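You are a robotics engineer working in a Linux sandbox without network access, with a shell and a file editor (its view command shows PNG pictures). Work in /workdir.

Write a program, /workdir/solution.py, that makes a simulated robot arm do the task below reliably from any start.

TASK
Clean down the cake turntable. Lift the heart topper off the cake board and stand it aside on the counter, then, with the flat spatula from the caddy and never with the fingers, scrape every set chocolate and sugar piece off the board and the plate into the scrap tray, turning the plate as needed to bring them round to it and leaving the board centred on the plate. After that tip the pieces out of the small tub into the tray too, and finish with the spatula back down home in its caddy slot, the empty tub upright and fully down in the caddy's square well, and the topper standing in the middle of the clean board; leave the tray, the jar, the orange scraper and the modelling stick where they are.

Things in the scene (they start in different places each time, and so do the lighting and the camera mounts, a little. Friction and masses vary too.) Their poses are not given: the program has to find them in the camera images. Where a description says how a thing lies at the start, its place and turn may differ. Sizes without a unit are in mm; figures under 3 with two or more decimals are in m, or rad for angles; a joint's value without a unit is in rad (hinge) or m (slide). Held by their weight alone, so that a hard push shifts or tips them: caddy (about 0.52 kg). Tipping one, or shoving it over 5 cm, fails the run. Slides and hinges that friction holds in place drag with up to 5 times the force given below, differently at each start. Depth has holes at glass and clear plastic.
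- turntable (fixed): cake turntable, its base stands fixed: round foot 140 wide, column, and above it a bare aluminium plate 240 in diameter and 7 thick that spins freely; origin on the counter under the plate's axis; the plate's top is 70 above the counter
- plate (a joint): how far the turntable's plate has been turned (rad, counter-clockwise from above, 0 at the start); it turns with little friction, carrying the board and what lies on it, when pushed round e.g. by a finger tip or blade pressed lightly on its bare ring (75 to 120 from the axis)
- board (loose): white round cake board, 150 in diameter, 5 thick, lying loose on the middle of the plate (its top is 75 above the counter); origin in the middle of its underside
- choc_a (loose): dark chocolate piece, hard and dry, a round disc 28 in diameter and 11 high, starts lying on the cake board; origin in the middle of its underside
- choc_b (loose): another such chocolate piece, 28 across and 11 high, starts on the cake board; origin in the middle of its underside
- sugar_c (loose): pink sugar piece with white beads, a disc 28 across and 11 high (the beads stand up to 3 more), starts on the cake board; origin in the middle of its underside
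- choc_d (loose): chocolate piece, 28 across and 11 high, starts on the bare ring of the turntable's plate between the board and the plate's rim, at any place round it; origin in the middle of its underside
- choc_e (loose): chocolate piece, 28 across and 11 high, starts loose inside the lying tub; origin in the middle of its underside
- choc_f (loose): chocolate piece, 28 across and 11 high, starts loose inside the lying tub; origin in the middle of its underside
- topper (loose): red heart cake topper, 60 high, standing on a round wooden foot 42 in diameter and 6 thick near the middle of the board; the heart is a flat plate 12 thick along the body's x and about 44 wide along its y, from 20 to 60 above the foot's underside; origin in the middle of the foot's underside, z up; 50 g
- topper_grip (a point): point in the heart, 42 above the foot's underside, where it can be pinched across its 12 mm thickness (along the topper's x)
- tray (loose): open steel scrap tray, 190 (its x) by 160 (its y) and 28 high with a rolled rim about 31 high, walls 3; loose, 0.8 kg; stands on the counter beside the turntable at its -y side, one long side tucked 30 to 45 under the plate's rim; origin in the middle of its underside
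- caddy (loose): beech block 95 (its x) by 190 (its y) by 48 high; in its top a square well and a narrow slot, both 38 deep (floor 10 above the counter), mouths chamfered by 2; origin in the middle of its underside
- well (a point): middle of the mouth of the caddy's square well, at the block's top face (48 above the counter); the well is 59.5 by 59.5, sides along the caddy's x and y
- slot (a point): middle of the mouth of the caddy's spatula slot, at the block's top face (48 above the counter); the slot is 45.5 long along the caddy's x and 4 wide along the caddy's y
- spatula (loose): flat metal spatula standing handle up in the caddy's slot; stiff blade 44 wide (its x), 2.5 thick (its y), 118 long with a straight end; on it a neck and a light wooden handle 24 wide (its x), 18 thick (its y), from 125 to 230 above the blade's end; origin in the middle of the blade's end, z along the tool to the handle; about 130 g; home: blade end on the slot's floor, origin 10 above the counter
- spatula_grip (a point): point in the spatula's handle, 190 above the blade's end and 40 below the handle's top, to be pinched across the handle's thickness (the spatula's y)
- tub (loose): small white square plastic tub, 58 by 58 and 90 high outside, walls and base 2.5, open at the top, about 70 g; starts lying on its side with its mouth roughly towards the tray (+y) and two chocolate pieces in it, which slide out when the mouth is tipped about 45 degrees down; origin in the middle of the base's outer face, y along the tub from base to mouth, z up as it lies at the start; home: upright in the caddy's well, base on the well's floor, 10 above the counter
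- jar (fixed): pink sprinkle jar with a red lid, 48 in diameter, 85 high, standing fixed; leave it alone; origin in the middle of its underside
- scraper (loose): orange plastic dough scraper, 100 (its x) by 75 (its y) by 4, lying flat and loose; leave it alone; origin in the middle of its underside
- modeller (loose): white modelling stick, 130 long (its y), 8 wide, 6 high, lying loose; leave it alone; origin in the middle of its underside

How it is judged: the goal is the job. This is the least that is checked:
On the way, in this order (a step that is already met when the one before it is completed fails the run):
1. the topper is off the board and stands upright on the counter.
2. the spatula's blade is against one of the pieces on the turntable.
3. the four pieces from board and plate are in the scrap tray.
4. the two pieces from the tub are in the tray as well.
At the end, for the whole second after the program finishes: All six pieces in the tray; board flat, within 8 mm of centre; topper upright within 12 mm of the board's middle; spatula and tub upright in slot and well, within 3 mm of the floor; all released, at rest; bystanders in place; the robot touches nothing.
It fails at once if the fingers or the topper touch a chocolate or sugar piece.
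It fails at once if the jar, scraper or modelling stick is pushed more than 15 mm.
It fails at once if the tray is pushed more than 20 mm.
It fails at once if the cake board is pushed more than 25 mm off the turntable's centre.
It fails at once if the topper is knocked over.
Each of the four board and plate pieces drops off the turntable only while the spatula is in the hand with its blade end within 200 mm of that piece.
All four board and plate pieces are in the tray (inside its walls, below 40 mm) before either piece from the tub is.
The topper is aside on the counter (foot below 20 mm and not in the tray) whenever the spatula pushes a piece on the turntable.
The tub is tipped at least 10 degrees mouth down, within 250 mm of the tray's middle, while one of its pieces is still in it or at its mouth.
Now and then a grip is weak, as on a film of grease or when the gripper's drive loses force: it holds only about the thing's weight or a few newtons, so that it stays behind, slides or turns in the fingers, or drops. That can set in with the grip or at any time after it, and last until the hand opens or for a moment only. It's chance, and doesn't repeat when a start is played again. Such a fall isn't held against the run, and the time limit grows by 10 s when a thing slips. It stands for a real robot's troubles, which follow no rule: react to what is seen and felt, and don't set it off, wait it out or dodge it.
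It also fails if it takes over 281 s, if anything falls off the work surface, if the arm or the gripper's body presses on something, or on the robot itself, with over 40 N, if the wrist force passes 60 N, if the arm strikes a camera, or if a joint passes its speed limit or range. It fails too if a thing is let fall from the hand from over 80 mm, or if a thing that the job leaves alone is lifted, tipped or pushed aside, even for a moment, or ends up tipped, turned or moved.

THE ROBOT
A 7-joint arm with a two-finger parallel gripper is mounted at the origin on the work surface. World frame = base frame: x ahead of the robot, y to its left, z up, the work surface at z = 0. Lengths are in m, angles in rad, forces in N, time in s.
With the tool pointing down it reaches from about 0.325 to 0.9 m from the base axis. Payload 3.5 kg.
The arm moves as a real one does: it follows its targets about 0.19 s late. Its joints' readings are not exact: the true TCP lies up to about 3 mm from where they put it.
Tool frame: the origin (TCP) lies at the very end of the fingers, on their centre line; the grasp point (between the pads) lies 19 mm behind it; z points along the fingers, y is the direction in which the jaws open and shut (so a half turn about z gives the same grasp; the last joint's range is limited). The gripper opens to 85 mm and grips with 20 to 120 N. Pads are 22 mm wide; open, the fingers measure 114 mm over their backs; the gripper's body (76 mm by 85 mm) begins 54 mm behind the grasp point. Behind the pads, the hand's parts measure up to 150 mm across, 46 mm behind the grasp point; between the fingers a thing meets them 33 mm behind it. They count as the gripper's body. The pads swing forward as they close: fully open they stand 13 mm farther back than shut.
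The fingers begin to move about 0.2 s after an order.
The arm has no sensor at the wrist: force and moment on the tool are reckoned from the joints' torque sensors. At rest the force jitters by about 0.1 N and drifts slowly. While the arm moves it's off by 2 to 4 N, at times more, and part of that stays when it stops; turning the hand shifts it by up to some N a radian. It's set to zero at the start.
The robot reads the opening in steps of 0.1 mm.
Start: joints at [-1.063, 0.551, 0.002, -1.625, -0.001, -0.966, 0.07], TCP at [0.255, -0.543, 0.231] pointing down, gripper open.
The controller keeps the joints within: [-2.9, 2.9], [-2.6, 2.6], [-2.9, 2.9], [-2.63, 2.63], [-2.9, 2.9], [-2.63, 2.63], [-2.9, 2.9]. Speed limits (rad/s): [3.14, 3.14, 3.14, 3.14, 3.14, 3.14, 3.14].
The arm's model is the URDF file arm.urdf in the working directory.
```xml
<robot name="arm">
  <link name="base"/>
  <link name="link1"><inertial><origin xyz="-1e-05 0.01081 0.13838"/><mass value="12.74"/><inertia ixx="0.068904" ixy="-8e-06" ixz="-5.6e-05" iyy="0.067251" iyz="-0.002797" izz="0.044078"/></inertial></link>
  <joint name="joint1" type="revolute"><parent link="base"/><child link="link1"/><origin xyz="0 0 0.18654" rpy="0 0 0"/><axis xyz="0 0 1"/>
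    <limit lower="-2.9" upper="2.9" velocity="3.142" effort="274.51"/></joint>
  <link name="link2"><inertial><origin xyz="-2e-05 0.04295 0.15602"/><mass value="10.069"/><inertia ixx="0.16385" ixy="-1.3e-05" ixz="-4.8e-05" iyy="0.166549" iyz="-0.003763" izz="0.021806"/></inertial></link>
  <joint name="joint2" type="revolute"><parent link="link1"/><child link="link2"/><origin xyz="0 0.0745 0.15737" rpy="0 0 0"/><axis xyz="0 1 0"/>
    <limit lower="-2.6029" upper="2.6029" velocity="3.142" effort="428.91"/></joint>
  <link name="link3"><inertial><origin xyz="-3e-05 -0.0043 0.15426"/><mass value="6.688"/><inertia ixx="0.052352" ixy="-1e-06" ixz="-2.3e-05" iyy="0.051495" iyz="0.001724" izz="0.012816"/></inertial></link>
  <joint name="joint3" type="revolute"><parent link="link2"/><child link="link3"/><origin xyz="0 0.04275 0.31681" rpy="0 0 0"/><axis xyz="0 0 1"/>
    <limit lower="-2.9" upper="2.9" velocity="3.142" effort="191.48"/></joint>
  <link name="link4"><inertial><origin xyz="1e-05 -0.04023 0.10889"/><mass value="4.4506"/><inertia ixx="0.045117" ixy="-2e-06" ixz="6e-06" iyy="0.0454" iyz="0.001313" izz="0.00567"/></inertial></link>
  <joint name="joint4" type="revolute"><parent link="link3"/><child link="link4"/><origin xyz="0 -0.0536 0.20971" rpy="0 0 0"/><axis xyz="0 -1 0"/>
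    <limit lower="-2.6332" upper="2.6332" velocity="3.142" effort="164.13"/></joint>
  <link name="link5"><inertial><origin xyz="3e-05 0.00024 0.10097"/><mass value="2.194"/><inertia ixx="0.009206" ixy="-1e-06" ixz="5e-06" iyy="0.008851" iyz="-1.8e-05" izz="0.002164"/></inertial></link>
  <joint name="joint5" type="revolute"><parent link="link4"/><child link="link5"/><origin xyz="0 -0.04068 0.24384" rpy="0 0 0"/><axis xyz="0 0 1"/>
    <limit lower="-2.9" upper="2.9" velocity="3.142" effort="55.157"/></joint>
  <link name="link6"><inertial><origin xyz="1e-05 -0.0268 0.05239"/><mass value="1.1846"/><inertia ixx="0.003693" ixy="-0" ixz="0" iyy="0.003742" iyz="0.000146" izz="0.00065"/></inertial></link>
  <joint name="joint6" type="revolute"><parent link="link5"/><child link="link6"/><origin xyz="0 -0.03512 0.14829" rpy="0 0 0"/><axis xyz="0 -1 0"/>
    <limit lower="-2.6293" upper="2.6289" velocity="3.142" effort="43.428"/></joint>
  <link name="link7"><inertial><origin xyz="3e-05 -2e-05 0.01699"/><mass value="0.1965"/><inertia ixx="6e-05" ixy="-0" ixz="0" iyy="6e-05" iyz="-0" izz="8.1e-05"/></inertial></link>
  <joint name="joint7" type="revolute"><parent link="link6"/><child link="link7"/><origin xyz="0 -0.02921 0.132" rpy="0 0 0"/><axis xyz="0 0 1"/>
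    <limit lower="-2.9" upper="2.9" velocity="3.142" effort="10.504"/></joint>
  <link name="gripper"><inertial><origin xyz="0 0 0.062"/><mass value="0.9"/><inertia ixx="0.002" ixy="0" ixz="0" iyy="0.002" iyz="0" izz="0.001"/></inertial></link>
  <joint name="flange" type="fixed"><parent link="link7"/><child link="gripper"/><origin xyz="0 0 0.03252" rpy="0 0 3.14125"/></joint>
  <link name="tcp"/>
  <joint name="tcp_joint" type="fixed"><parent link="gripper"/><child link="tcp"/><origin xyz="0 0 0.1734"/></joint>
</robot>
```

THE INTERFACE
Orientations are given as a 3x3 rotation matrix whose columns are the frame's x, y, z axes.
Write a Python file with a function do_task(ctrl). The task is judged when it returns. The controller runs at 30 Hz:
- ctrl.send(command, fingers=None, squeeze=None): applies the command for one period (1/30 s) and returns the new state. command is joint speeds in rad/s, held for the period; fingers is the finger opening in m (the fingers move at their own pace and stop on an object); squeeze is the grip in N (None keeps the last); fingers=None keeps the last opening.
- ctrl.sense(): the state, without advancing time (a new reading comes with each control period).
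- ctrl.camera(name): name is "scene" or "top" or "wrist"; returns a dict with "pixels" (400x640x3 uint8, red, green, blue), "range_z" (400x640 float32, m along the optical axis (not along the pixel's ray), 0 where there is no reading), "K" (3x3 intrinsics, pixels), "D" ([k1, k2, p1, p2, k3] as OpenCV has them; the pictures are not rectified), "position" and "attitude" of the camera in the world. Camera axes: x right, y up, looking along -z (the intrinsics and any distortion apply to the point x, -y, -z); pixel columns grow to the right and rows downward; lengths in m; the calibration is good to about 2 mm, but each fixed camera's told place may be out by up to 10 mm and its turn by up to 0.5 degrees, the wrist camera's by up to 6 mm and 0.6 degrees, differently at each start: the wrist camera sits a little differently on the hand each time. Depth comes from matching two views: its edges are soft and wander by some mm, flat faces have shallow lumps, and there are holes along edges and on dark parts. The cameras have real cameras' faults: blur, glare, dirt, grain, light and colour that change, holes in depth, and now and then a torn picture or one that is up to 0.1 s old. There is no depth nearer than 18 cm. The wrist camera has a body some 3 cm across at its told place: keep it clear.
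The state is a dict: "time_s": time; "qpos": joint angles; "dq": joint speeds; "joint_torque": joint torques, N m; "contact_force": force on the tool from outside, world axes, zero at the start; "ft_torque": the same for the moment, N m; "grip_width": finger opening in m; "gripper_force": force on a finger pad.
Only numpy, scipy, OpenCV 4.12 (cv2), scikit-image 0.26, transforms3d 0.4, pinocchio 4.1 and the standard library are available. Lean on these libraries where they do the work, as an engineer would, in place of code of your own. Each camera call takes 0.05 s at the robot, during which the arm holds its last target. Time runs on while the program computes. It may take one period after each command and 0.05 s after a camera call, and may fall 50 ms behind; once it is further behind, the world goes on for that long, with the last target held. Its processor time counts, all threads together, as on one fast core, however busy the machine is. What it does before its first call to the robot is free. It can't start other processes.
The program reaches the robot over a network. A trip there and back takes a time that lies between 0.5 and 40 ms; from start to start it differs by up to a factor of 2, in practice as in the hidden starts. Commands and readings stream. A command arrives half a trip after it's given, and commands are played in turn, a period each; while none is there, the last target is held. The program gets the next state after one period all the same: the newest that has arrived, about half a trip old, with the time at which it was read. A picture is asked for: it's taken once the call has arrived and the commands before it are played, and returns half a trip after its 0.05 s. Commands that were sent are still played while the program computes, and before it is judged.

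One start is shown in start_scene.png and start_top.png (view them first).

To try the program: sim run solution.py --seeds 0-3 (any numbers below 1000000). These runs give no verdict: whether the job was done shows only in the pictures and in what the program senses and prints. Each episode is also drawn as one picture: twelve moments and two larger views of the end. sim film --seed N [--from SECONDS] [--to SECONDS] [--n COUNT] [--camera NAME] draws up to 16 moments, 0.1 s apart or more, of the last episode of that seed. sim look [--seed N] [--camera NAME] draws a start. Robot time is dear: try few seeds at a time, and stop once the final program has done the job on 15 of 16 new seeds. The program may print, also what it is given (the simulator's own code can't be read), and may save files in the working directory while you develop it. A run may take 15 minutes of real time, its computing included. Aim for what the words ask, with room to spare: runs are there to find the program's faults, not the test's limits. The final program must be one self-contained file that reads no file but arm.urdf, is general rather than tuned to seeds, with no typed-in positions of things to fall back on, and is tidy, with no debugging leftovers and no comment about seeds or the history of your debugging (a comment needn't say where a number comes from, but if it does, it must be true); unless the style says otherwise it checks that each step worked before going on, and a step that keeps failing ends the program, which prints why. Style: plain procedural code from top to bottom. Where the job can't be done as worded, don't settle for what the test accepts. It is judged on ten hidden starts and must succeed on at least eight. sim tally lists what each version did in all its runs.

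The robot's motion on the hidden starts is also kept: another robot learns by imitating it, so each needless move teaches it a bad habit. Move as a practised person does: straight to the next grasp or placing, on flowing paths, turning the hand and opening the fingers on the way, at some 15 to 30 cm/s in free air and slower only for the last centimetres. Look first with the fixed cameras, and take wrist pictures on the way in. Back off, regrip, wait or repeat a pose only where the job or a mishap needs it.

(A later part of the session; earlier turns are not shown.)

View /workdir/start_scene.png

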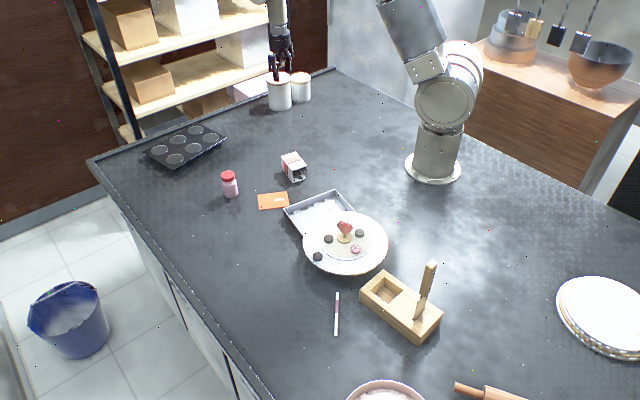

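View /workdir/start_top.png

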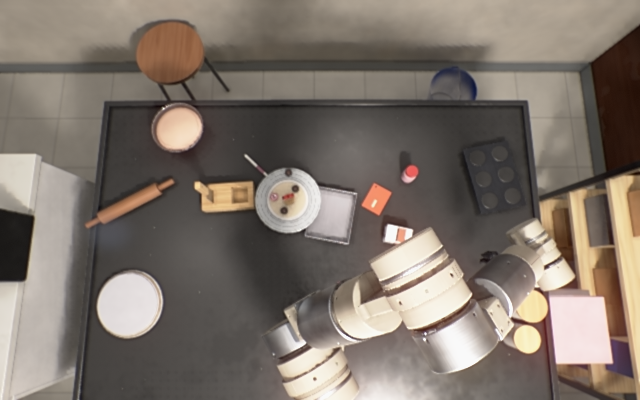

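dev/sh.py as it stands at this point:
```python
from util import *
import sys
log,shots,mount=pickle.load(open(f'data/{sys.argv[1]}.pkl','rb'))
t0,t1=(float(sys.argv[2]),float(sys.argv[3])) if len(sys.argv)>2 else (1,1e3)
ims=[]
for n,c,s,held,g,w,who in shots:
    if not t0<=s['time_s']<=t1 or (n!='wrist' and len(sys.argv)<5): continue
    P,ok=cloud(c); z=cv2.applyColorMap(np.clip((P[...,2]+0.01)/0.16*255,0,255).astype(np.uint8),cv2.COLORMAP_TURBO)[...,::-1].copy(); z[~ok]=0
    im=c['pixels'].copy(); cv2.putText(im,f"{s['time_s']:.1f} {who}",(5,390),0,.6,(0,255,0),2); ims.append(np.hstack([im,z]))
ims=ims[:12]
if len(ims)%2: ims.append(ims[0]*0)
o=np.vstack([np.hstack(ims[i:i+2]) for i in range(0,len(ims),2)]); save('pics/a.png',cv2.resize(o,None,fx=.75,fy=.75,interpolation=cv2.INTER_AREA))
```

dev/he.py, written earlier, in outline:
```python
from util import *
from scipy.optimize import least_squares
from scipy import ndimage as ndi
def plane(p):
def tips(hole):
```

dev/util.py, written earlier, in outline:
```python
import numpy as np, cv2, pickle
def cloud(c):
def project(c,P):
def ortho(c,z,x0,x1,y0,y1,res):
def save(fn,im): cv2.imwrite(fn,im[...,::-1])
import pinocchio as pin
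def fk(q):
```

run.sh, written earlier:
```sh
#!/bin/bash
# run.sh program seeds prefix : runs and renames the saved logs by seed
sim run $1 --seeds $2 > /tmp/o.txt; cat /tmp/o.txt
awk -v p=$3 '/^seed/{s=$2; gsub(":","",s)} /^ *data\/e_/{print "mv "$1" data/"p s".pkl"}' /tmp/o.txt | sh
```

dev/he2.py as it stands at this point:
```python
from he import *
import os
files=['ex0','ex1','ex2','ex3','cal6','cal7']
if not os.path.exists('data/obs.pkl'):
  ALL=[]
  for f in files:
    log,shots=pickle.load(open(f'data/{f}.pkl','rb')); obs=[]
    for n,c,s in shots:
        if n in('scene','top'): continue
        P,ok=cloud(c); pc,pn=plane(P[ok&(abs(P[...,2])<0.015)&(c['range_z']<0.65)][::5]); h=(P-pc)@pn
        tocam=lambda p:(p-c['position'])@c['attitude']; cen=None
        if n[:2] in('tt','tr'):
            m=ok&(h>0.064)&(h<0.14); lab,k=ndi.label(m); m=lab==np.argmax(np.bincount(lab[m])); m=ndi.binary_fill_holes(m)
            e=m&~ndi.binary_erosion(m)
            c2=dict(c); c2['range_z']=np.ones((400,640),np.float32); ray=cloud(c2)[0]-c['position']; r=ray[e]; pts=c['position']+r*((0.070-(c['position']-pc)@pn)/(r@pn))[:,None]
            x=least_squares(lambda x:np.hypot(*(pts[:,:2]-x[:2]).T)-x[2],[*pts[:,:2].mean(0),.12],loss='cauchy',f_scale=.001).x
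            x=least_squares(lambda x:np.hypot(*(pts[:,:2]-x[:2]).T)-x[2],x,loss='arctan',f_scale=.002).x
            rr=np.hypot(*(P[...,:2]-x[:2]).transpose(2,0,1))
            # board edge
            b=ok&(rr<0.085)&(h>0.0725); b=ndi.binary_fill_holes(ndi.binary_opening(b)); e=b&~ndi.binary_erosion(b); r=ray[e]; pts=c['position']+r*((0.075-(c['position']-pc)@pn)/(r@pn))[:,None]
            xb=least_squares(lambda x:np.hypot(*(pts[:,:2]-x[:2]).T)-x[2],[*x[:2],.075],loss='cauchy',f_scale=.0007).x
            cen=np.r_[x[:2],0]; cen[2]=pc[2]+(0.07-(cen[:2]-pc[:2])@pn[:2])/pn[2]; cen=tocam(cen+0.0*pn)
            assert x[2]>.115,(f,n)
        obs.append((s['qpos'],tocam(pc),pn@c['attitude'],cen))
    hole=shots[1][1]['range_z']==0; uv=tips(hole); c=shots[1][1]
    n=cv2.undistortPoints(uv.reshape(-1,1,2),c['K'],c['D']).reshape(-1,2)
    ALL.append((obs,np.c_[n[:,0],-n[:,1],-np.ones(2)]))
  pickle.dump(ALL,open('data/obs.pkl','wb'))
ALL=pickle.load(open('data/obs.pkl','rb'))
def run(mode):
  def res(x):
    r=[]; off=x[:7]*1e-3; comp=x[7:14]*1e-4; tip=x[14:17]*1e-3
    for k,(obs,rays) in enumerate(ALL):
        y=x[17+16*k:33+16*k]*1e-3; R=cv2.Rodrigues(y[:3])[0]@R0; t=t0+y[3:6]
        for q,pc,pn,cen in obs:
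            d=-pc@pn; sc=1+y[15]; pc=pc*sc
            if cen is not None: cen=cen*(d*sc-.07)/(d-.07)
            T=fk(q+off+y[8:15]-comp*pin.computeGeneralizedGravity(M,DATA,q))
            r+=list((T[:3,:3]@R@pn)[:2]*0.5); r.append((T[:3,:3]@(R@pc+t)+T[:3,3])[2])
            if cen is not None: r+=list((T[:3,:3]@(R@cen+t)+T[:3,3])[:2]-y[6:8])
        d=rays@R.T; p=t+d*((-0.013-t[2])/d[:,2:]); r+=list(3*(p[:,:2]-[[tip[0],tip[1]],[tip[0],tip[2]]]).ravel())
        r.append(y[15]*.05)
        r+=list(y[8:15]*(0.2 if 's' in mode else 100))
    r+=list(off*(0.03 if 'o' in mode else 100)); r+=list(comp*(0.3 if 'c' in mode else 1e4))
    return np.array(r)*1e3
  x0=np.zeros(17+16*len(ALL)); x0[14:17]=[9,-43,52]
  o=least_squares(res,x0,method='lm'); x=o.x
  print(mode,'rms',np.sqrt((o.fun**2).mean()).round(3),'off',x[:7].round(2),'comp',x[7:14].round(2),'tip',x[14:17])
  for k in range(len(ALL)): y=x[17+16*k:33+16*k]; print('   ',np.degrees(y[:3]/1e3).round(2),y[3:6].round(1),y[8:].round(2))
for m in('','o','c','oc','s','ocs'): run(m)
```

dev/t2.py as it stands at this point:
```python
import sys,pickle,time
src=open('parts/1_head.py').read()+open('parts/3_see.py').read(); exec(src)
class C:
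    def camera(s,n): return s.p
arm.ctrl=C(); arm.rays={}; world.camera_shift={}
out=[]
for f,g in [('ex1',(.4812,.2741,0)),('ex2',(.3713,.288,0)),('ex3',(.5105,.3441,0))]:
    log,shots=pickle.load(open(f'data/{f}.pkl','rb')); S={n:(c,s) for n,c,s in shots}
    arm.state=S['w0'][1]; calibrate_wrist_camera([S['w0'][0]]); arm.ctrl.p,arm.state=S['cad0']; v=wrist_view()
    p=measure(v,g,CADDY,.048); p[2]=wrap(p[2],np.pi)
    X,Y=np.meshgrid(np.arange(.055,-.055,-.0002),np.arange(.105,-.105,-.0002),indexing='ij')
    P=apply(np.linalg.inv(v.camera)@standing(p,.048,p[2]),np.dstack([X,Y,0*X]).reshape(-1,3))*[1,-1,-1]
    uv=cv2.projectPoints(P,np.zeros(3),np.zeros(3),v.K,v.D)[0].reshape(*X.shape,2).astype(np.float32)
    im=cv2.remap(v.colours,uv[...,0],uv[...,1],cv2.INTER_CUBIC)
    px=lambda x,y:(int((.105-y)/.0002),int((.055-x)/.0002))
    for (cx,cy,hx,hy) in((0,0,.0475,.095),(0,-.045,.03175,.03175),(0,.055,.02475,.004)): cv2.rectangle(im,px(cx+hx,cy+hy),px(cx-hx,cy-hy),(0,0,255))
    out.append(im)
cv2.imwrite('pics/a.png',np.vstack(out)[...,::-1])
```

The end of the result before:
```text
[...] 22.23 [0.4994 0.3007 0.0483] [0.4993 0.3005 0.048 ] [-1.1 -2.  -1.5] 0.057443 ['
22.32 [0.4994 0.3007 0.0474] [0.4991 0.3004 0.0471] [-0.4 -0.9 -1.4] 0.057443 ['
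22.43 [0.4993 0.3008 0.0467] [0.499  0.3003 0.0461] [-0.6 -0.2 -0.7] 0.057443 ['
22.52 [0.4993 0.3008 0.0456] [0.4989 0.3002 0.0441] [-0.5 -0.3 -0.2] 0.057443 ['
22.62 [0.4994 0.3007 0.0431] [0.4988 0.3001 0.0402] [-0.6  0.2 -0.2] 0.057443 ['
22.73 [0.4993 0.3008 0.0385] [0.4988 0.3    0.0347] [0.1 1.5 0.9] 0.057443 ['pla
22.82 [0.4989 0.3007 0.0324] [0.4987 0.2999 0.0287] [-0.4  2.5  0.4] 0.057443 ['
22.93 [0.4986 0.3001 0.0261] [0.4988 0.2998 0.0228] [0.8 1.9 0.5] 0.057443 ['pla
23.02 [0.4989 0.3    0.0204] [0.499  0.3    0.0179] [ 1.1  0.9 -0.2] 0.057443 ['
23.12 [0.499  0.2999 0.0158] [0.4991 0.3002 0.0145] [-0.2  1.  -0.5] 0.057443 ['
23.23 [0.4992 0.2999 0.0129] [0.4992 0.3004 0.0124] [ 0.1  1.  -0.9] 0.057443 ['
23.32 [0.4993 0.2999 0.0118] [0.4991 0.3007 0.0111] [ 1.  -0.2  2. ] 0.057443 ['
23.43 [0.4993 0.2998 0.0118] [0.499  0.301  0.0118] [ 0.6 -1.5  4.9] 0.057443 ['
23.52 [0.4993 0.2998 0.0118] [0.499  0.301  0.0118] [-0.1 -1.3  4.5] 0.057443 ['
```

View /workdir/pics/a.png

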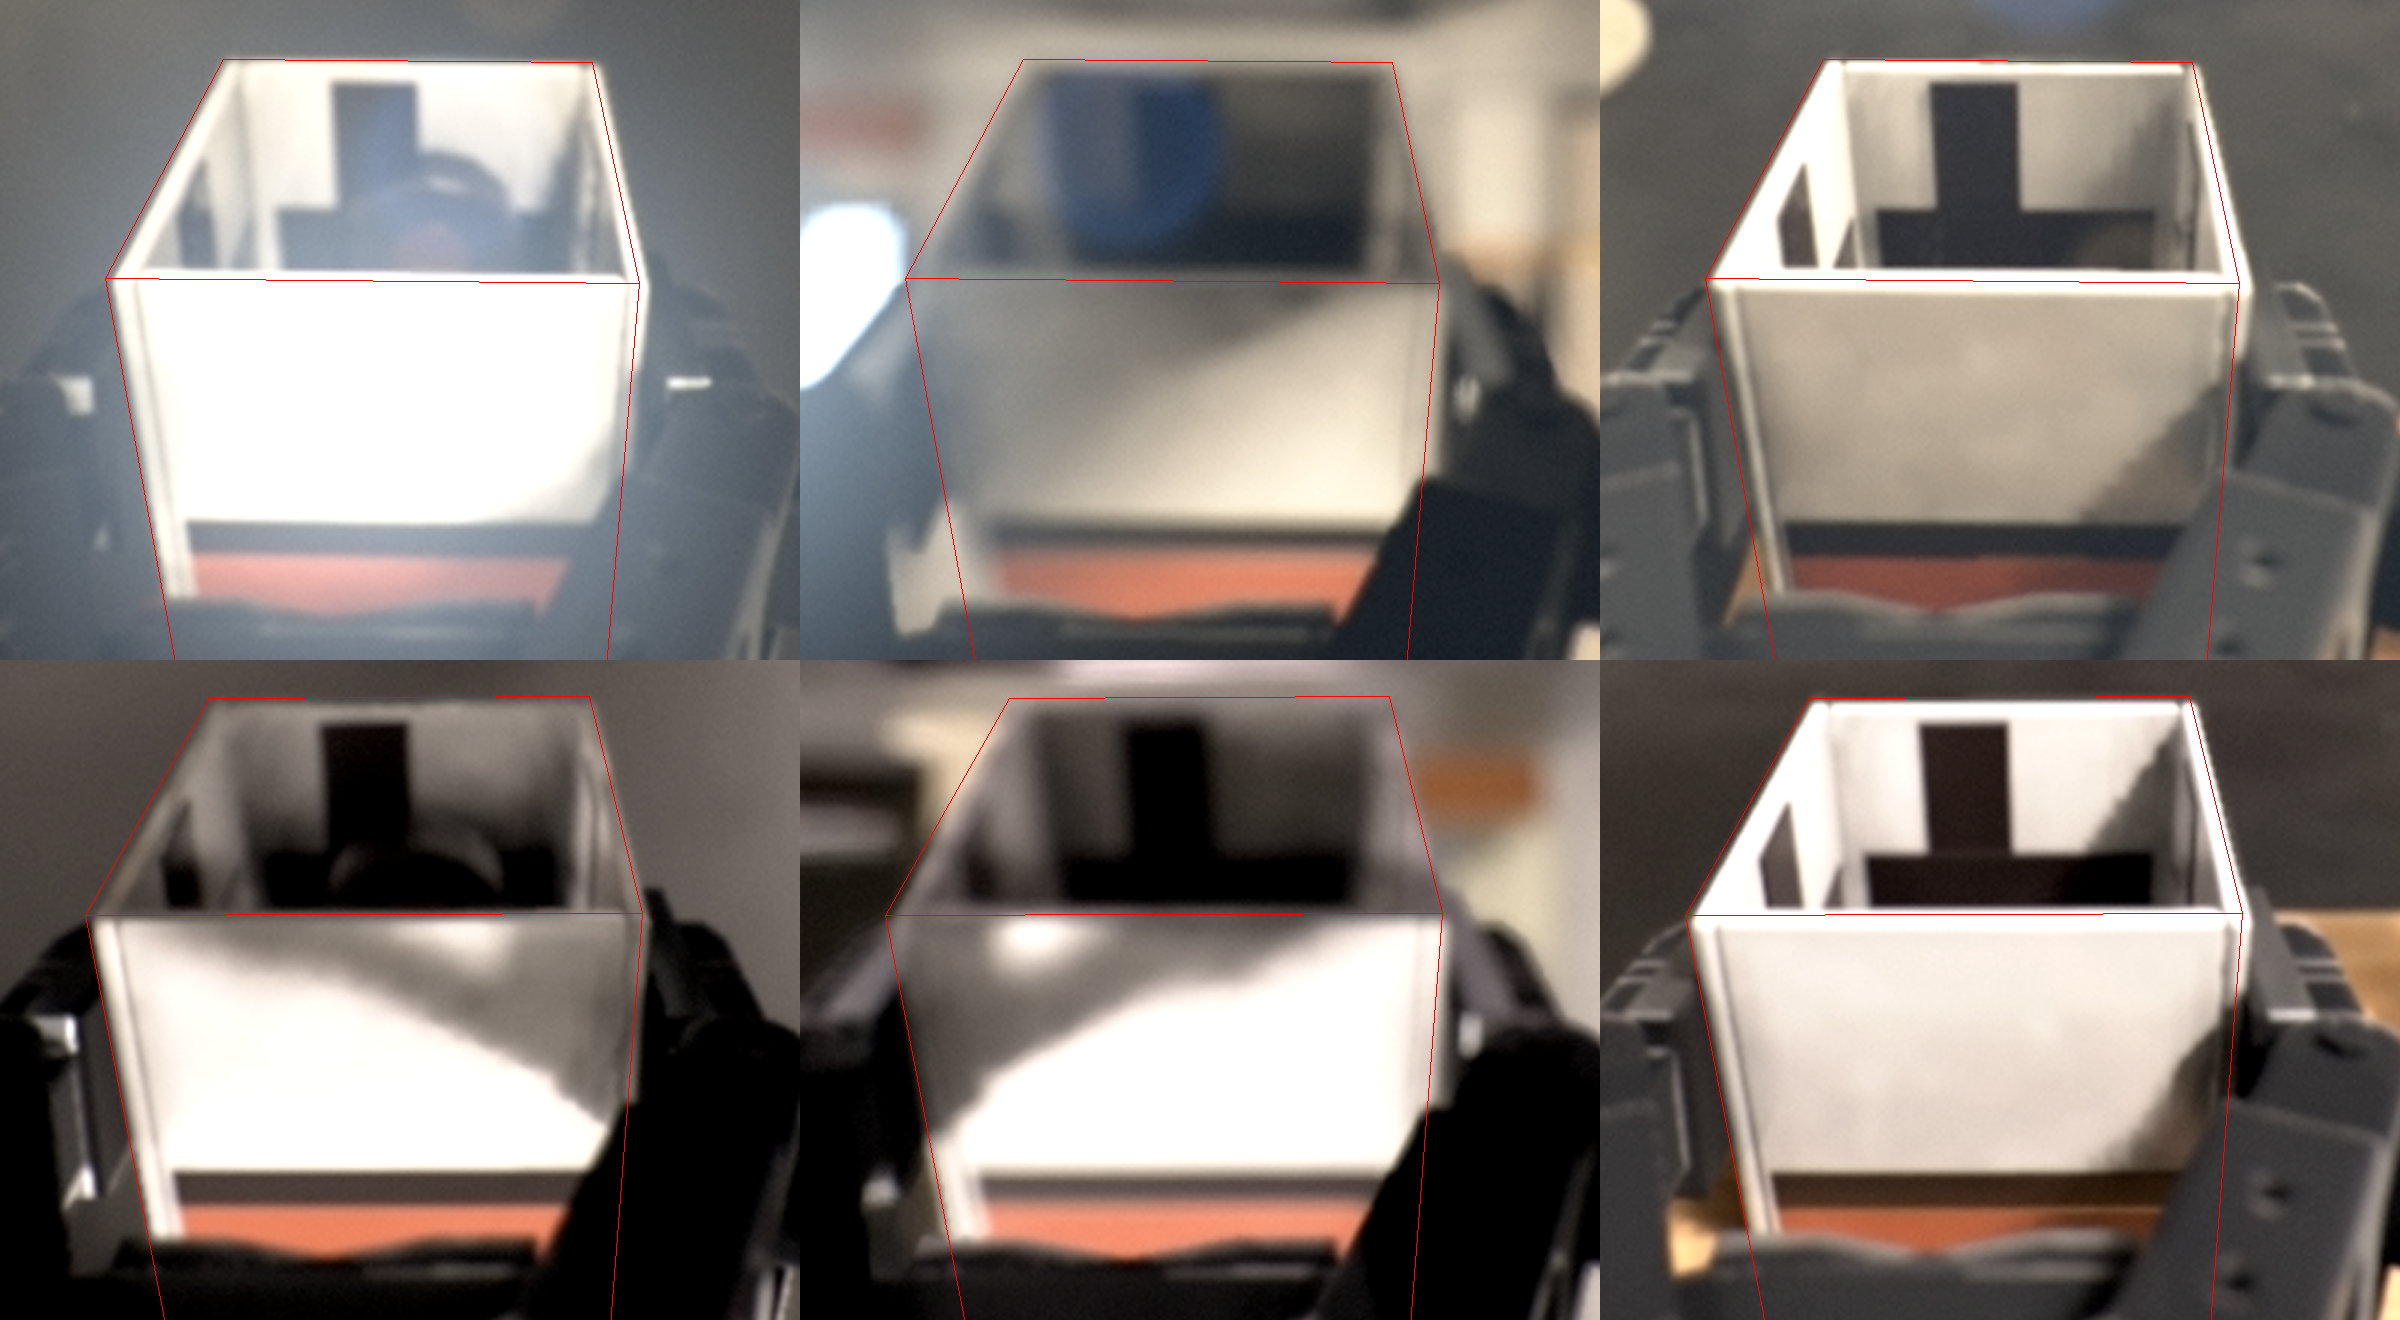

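```bash
cd /workdir; cat > dev/calx.py <<'E'

def do_task(ctrl):
    start(ctrl); survey()
    c=world.caddy
    for yaw in (0,1.5,-1.2):
        measure_caddy(look(*route(hand_down(c[:2], 0.28, c[2]+yaw)))); pause(.3); ctrl.camera('wrist')
    c=world.caddy; ctr=np.r_[c[:2]+WELL_Y*heading(c[2]+np.pi/2),0.03]
    balls=hand_balls(.085); obs=obstacles_except()
    for az,tilt,roll in [(0,45,0),(0,65,0),(-25,75,0),(-45,70,.6),(-90,70,0),(-90,55,1.5),(-90,55,-1.5),(-130,70,0),(180,70,0),(180,55,1.5),(150,65,0),(25,70,0),(0,55,1.5),(0,55,-1.5)]:
        for dist in(.33,):
            R=(turn(z=c[2]+np.radians(az))@turn(y=np.radians(tilt))@hand_down((0,0),0,np.pi+roll))
            axis=R[:3,:3]@np.array([-0.2652+0.15,0,0.9642]); T=R.copy(); T[:3,3]=ctr-dist*axis-R[:3,:3]@CAMERA_PLACE
            best=(np.inf,None)
            for h in (0.03,.12,.22):
                up=plan([(raised(tool_pose(arm.q),h),FAST)])
                for q in postures(raised(T,h)) if up else ():
                    dn=plan([(T,.2)],start=q)
                    p=dn and joined(up,swing(up.joints[-1],q),dn); cost=price(p,balls,obs)
                    if cost<best[0] and clearance(p,balls,obs)>.015: best=(cost,p)
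                if best[1]: break
            if best[1] is None: print('skip',az,tilt,roll); continue
            play(best[1]); pause(.5); ctrl.camera('wrist')
E
cat solution.py dev/calx.py dev/logwrap.py > dev/x.py; dev/run.sh dev/x.py 8-9 k; python3 dev/sh.py k8 10 99
```

View /workdir/pics/a.png

```text
seed 8: ran (38.61 s, 0.47 s of it while the program computed)
  peaks (forces smoothed over 0.04 s; joint_speed as a share of its limit): {'wrist_N': 2.74, 'joint_speed': 0.6}
  printed:
    skip -25 75 0
    skip -45 70 0.6
    skip -90 70 0
    skip -130 70 0
    skip 25 70 0
    data/e_1799221454563492.pkl
seed 9: ran (38.98 s, 0.47 s of it while the program computed)
  peaks (forces smoothed over 0.04 s; joint_speed as a share of its limit): {'wrist_N': 3.13, 'joint_speed': 0.6}
  printed:
    skip 0 65 0
    skip -25 75 0
    skip -45 70 0.6
    skip -130 70 0
    skip 25 70 0
    data/e_1799221454691336.pkl
seed 8 drawn, picture: /workdir/pics/film_26_8.png
seed 9 drawn, picture: /workdir/pics/film_26_9.png
2 run
```

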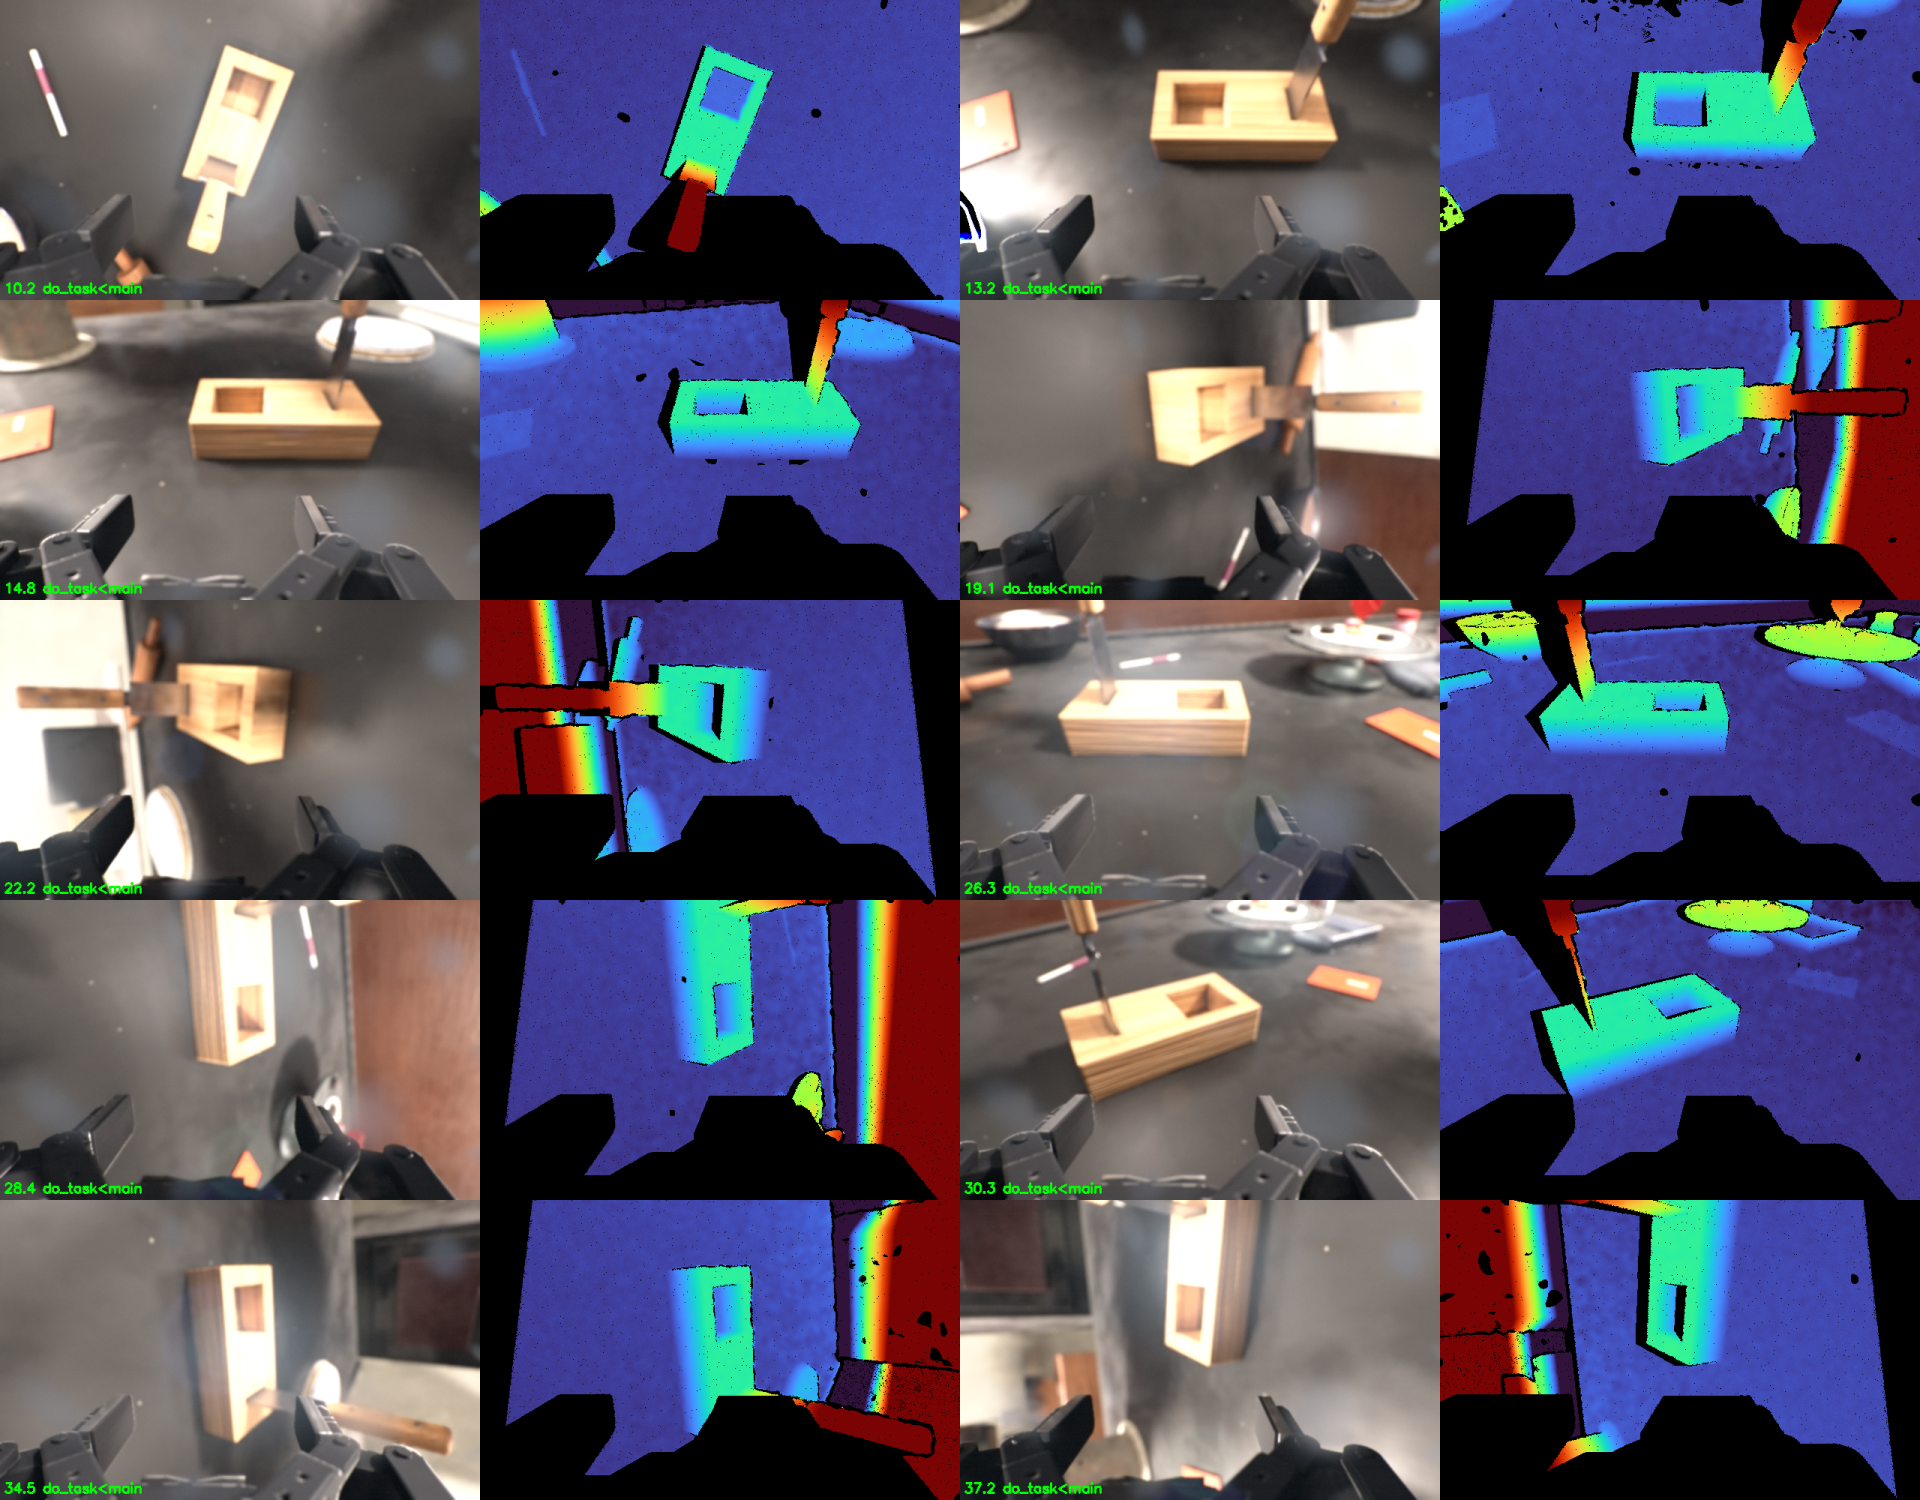

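```bash
cd /workdir; cat > dev/he3.py <<'E'
import sys,pickle
exec(open('solution.py').read())
sys.path.insert(0,'dev')
from he import plane,R0,t0
from util import fk,M
D2=M.createData()
ALL=[([(q,pc,pn,cen,.07,None) for q,pc,pn,cen in obs],rays) for obs,rays in pickle.load(open('data/obs.pkl','rb'))]
for f in('k8','k9'):
    log,shots,arm.mount=pickle.load(open(f'data/{f}.pkl','rb')); arm.rays={}; obs=[]; cad=shots[-1][5]['caddy']
    for n,c,s,held,g,w,who in shots:
        if n!='wrist' or not(who.startswith('do_task') or s['time_s']<.1): continue
        arm.state=s; cam=true_tool_pose(c)@arm.mount; pc_=camera_points('wrist',c); P=apply(cam,pc_); ok=c['range_z']>0
        pc,pn=plane(P[ok&(abs(P[...,2])<.012)&(c['range_z']<.55)][::5]); h=(P-pc)@pn; cen=None; ax=None
        if s['time_s']>.1:
            P[...,2]=np.where(ok,h,np.nan); v=SimpleNamespace(points=P,z=P[...,2]); o=cam[:3,3].copy(); o[2]=(o-pc)@pn
            e=face_edge(v,cad,CADDY,.0455,.051); e=e[np.isfinite(e[:,2])]; e=o+(e-o)*((.048-o[2])/(e[:,2]-o[2]))[:,None]
            d=outside(P,cad,CADDY); side=P[(v.z>.012)&(v.z<.036)&(abs(d)<.005)]
            x,y=local(side,cad); ox,oy=local(o,cad); side=side[((abs(x)>.043)&(x*ox>0)&(abs(ox)>.1)&(abs(y)<.085))|((abs(y)>.09)&(y*oy>0)&(abs(oy)>.15)&(abs(x)<.038))][::6]
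            def r(x):
                x1,y1=local(e,x); use=np.ones(len(e))
                if len(side)>50: use=(abs(y1)-.095>abs(x1)-.0475) if abs(ox)>abs(oy) else (abs(y1)-.095<abs(x1)-.0475)
                return np.r_[(outside(e,x,CADDY)+x[3])*use,outside(side,x,CADDY),3*(x[3]-.001)]
            x=least_squares(r,np.r_[cad,.001],loss='cauchy',f_scale=.001).x
            print(f,s['time_s'],len(side),((x[:2]-cad[:2])*1e3).round(1),np.degrees(x[2]-cad[2]).round(2),'z',(1e3*(cam[2,3]-o[2])).round(1),np.degrees(pn[:2]).round(2))
            cen=np.r_[x[:2],pc[2]+(.048-(x[:2]-pc[:2])@pn[:2])/pn[2]]; cen=(cen-cam[:3,3])@cam[:3,:3]; ax=np.r_[heading(x[2]),0]@cam[:3,:3]
        obs.append((s['qpos'],(pc-cam[:3,3])@cam[:3,:3],pn@cam[:3,:3],cen,.048,ax))
    ALL.append((obs,pixel_rays(shots[0][1],fingertip_pixels([shots[0][1],shots[1][1]])).astype(float)))
pickle.dump(ALL,open('data/obs2.pkl','wb'))
E
cat > dev/he4.py <<'E'
from he import *
ALL=pickle.load(open('data/obs2.pkl','rb'))
G={id(o):pin.computeGeneralizedGravity(M,DATA,o[0]).copy() for obs,_ in ALL for o in obs}
M2=pin.buildModelFromUrdf('arm.urdf'); D2=M2.createData(); PL=[p.copy() for p in M2.jointPlacements]
NG=7*4+3+2+21
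def run(mode):
  def res(x,detail=False):
    r=[]; off=x[:7]*1e-3; comp=x[7:14]*1e-4; back=x[14:21]*1e-3; gain=x[21:28]*1e-3; tip=x[28:31]*1e-3; bias=x[31:33]*1e-3; geo=x[33:54].reshape(7,3)*1e-3
    for j in range(7): M2.jointPlacements[j+1]=pin.SE3(PL[j+1].rotation,PL[j+1].translation+geo[j])
    for k,(obs,rays) in enumerate(ALL):
        y=x[NG+10*k:NG+10+10*k]*1e-3; R=pin.exp3(y[:3])@R0; t=t0+y[3:6]
        for o in obs:
            q,pc,pn,cen,hh,ax=o; d=-pc@pn; sc=1+y[9]; pc=pc*sc; g=G[id(o)]
            pin.framesForwardKinematics(M2,D2,q+off-comp*g-back*np.tanh(g/.3)+gain*q); T=D2.oMf[F].homogeneous
            n0=len(r); r+=list((T[:3,:3]@R@pn)[:2]*0.4); r.append((T[:3,:3]@(R@pc+t)+T[:3,3])[2])
            if cen is not None:
                cen=cen*(d*sc-hh)/(d-hh); cen=cen+np.r_[bias,0]*abs(cen[2])/.3
                r+=list((T[:3,:3]@(R@cen+t)+T[:3,3])[:2]-y[6:8])
            if detail and k>5: print(k,q.round(1),(np.array(r[n0:])*1e3).round(1))
        d=rays@R.T; p=t+d*((-0.013-t[2])/d[:,2:]); r+=list(3*(p[:,:2]-[[tip[0],tip[1]],[tip[0],tip[2]]]).ravel()); r.append(y[9]*.03)
    w=lambda c,a:a if c in mode else 300
    r+=list(off*.02)+list(comp*w('c',.3))+list(back*w('b',.05))+list(gain*w('g',.05))+list(bias*w('p',.1))+list(geo.ravel()*w('l',.3))
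    return np.array(r)*1e3
  x0=np.zeros(NG+10*len(ALL)); x0[28:31]=[9,-43,52]
  o=least_squares(res,x0,method='lm'); x=o.x
  print(mode,'cost',o.cost.round(1),'off',x[:7].round(2),'tip',x[28:31].round(2),*[(c,x[a:b].round(2)) for c,a,b in(('c',7,14),('b',14,21),('g',21,28),('p',31,33),('l',33,54)) if c in mode],'scale',x[NG+9::10].round(1))
  if 'D' in mode: res(x,True)
import sys
for m in sys.argv[1:]: run(m)
E
python3 dev/he3.py; python3 dev/he4.py D c b g p l cp cbgpl
```

```text
k8 5.475 0 [ 0.8 -1. ] 0.39 z 1.6 [-0. -0.]
k8 7.45 0 [ 0.5 -0.6] -0.21 z 1.5 [-0.02  0.02]
k8 10.2167 0 [ 0.5 -0.2] 0.02 z 1.5 [-0.   -0.05]
k8 13.2 492 [2.8 0.1] -0.1 z 1.2 [-0.33 -0.03]
k8 14.7833 856 [ 2.5 -0.1] -0.06 z 1.2 [-0.33 -0.03]
k8 19.1333 375 [ 2.1 -0.1] -0.08 z 1.5 [-0.24  0.01]
k8 22.1833 376 [ 1.4 -1.2] -0.16 z 0.2 [-0.23 -0.01]
k8 26.3 928 [-0.1  0.4] -0.18 z 0.5 [ 0.13 -0.14]
k8 28.3833 806 [0.7 1.7] 0.01 z 1.5 [ 0.11 -0.13]
k8 30.3333 846 [0.1 1.7] -0.21 z 0.9 [ 0.05 -0.22]
k8 34.45 733 [2.4 0.8] -0.19 z 1.9 [-0.33 -0.08]
k8 37.2 823 [ 3.  -0.9] 0.03 z 0.5 [-0.3  0. ]
k9 5.725 0 [ 0.6 -0.7] 0.09 z 1.4 [-0.01  0.01]
k9 7.6917 0 [-0.1 -0.4] -0.05 z 1.4 [-0.03  0.01]
k9 10.4583 0 [ 0.4 -0.3] 0.17 z 1.4 [ 0.   -0.02]
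k9 13.6417 502 [ 1.7 -0.3] -0.09 z 1.1 [-0.34 -0.17]
k9 17.325 430 [-0.  -1.4] 0.1 z -0.1 [-0.27  0.28]
k9 19.1417 380 [ 0.6 -1.4] -0.07 z 0.4 [-0.32  0.24]
k9 21.8917 370 [ 0.  -1.8] 0.04 z -0.0 [-0.31  0.22]
k9 26.15 942 [-0.1  0.6] -0.01 z 0.3 [0.12 0.02]
k9 28.2667 813 [0.4 1.8] 0.05 z 0.8 [0.1  0.03]
k9 30.1833 845 [0.2 1.4] -0.04 z 0.7 [ 0.14 -0.08]
k9 34.6667 748 [ 0.1 -0.4] -0.01 z 2.1 [-0.06 -0.2 ]
k9 37.5833 804 [ 0.3 -1.7] 0.04 z 1.1 [-0.06 -0.13]
D cost 69.0 off [-0.1  -3.12 -2.17 -0.74 -2.28 -4.43 -8.25] tip [  9.26 -41.78  52.17] scale [ 1.5  0.5 -3.9  0.   7.6  6.5  0.9  0.4]
6 [-1.1  0.6  0.  -1.6  0.  -1.   0.1] [-0.3  0.2  0.2]
6 [-1.1  0.6  0.  -1.6  0.  -1.   0.1] [-0.3  0.3  0.2]
6 [ 0.6  0.3  0.2 -1.8 -0.1 -1.   1.2] [-0.3  0.   0.  -0.2 -0.7]
6 [ 0.6  0.3  0.2 -1.8 -0.1 -1.  -0.3] [-0.2 -0.3 -0.  -1.1 -0.5]
6 [ 0.8  0.4 -0.  -1.8  0.  -1.   2.3] [-0.   0.1  0.  -0.2 -0.4]
6 [ 0.3  1.1 -0.5 -1.2 -2.5  1.7  0.1] [-0.5 -0.2  0.1  0.1  0.1]
6 [ 0.2  1.5 -0.4 -0.8 -2.5  2.1  0.1] [-0.5 -0.1  0.2  0.  -0.1]
6 [-0.6  0.8  0.2 -2.4  1.5 -0.8  1.6] [-0.3  0.1  0.8  0.4  0.7]
6 [-0.4  0.9 -0.1 -2.5  1.6 -1.  -1.9] [-0.6 -0.1 -0.1 -0.2  0.1]
6 [ 1.6  1.1  0.1 -1.9  2.   1.4 -0.1] [-0.1 -0.4  0.2  0.2 -0.4]
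6 [ 1.5  0.8  0.1 -2.2  2.   1.1 -1.7] [ 0.2 -0.6  0.6  0.7  0.3]
6 [ 1.2  1.1  0.3 -1.5  2.2  1.7 -0.3] [-0.3 -0.5  0.2 -0.1  0.3]
6 [ 0.3  1.3 -0.4 -1.  -2.5  1.9 -1.3] [-0.9 -0.   0.7  0.1  1.1]
6 [ 0.3  1.2 -0.5 -1.2 -2.5  1.9  1.5] [-0.7 -0.  -0.2  0.2 -0.4]
7 [-1.1  0.6  0.  -1.6  0.  -1.   0.1] [-0.2  0.2  0.2]
7 [-1.1  0.6  0.  -1.6  0.  -1.   0.1] [-0.2  0.3  0.2]
7 [ 0.6  0.5  0.2 -1.6 -0.1 -1.1  1. ] [-0.2  0.1  0.2  0.2 -0.3]
7 [ 0.6  0.5  0.2 -1.6 -0.1 -1.1 -0.5] [-0.2 -0.2  0.2 -0.7 -0.1]
7 [ 0.7  0.5 -0.  -1.6  0.  -1.1  2.1] [ 0.   0.1  0.2  0.3 -0.1]
7 [ 0.3  1.3 -0.5 -0.7 -2.5  1.9  0.2] [-0.6 -0.2  0.1  0.3 -0.1]
7 [-0.6  1.1  0.  -2.4 -1.7  1.1 -0.4] [ 0.1  0.3 -0.4 -0.5  0.2]
7 [-0.2  0.8 -0.1 -2.4 -1.6  1.1 -1.6] [-0.4  0.4  0.3  0.1  0.1]
7 [-0.2  0.8 -0.2 -2.5 -1.5  1.1  1.3] [-0.6  0.4 -0.4 -0.5 -0.2]
7 [ 1.5  1.1  0.1 -2.   1.7  1.3 -0. ] [-0.2 -0.4  0.2  0.5 -0.1]
7 [ 1.3  0.8  0.1 -2.2  1.7  1.  -1.7] [ 0.  -0.4  0.5  0.9  0.6]
7 [ 1.1  1.1  0.3 -1.4  2.   1.6 -0.4] [-0.2 -0.4  0.2  0.4  0.3]
7 [ 0.1  1.4  0.8 -0.4 -0.1 -2.2  2.5] [ 0.  -0.2  1.2 -0.5  0.5]
7 [-0.1  1.2  0.9 -0.9 -0.1 -2.  -0.7] [-0.   0.   0.3 -0.6 -0.9]
c cost 60.0 off [ 0.   -3.89 -1.69 -0.77 -1.94 -4.63 -8.16] tip [  9.16 -41.94  52.25] ('c', array([ 0.  ,  0.19, -0.76, -0.39, -4.56, -2.73,  0.01])) scale [ 2.5  1.6 -2.8  1.2  8.3  7.1  2.   1.1]
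b cost 64.6 off [ 0.02 -2.1  -2.16 -0.21 -2.05 -4.42 -8.19] tip [  9.15 -41.91  52.26] ('b', array([ 0.  , -0.35, -0.15, -0.2 , -0.45, -0.73,  0.11])) scale [ 2.   1.1 -3.4  0.6  8.   6.9  1.6  0.9]
g cost 55.4 off [ 0.04 -1.85 -2.07  1.94 -2.3  -4.41 -8.16] tip [  9.02 -41.96  52.32] ('g', array([-2.43,  0.65,  0.03,  0.33,  0.22,  0.78,  0.04])) scale [ 2.3  1.3 -3.1  0.9  7.6  6.4  1.1  0.2]
p cost 67.6 off [-0.03 -3.1  -2.27 -0.8  -2.32 -4.35 -8.33] tip [  8.96 -42.15  51.84] ('p', array([0.38, 0.28])) scale [ 1.6  0.6 -3.9  0.1  7.5  6.4  0.9  0.3]
l cost 51.9 off [-0.15 -0.96 -1.84  0.6  -2.45 -3.92 -8.04] tip [  9.98 -41.15  51.74] ('l', array([ 0.  ,  0.  ,  1.05, -1.65,  0.28,  1.05,  0.83,  0.28,  0.6 , -0.02, -0.2 ,  0.6 , -0.59, -0.2 ,  0.51,  0.32, -0.13,  0.51,  0.28, -0.13, -0.84])) scale [ 4.3  3.3 -0.9  3.1  9.6  8.3  2.7  2.1]
cp cost 58.4 off [-0.05 -3.71 -1.79 -0.7  -1.98 -4.54 -8.24] tip [  8.83 -42.37  51.88] ('c', array([ 0.  ,  0.17, -0.77, -0.36, -4.71, -3.26,  0.02])) ('p', array([0.44, 0.29])) scale [ 2.6  1.7 -2.7  1.3  8.2  7.   1.9  1.1]
cbgpl cost 45.2 off [ 0.02 -1.89 -1.37  6.42 -2.84 -3.77 -7.93] tip [ 10.09 -41.56  51.43] ('c', array([ 0.  ,  0.57, -0.89,  0.12, -0.92,  1.32,  0.02])) ('b', array([ 0.  , -0.31,  0.53,  0.36, -0.02,  0.12,  0.12])) ('g', array([-5.55, -1.95, -1.73,  2.22,  0.28,  0.46, -0.07])) ('p', array([0.43, 0.02])) ('l', array([ 0.  ,  0.  ,  0.7 ,  2.45,  0.46,  0.7 , -1.74,  0.46,  0.82,  1.47, -0.2 ,  0.82, -1.45, -0.2 ,  0.32,  0.26, -0.2 ,  0.32,  0.23, -0.2 , -0.76])) scale [ 6.7  5.7  1.5  5.6 11.7 10.2  6.1  4.9]
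```

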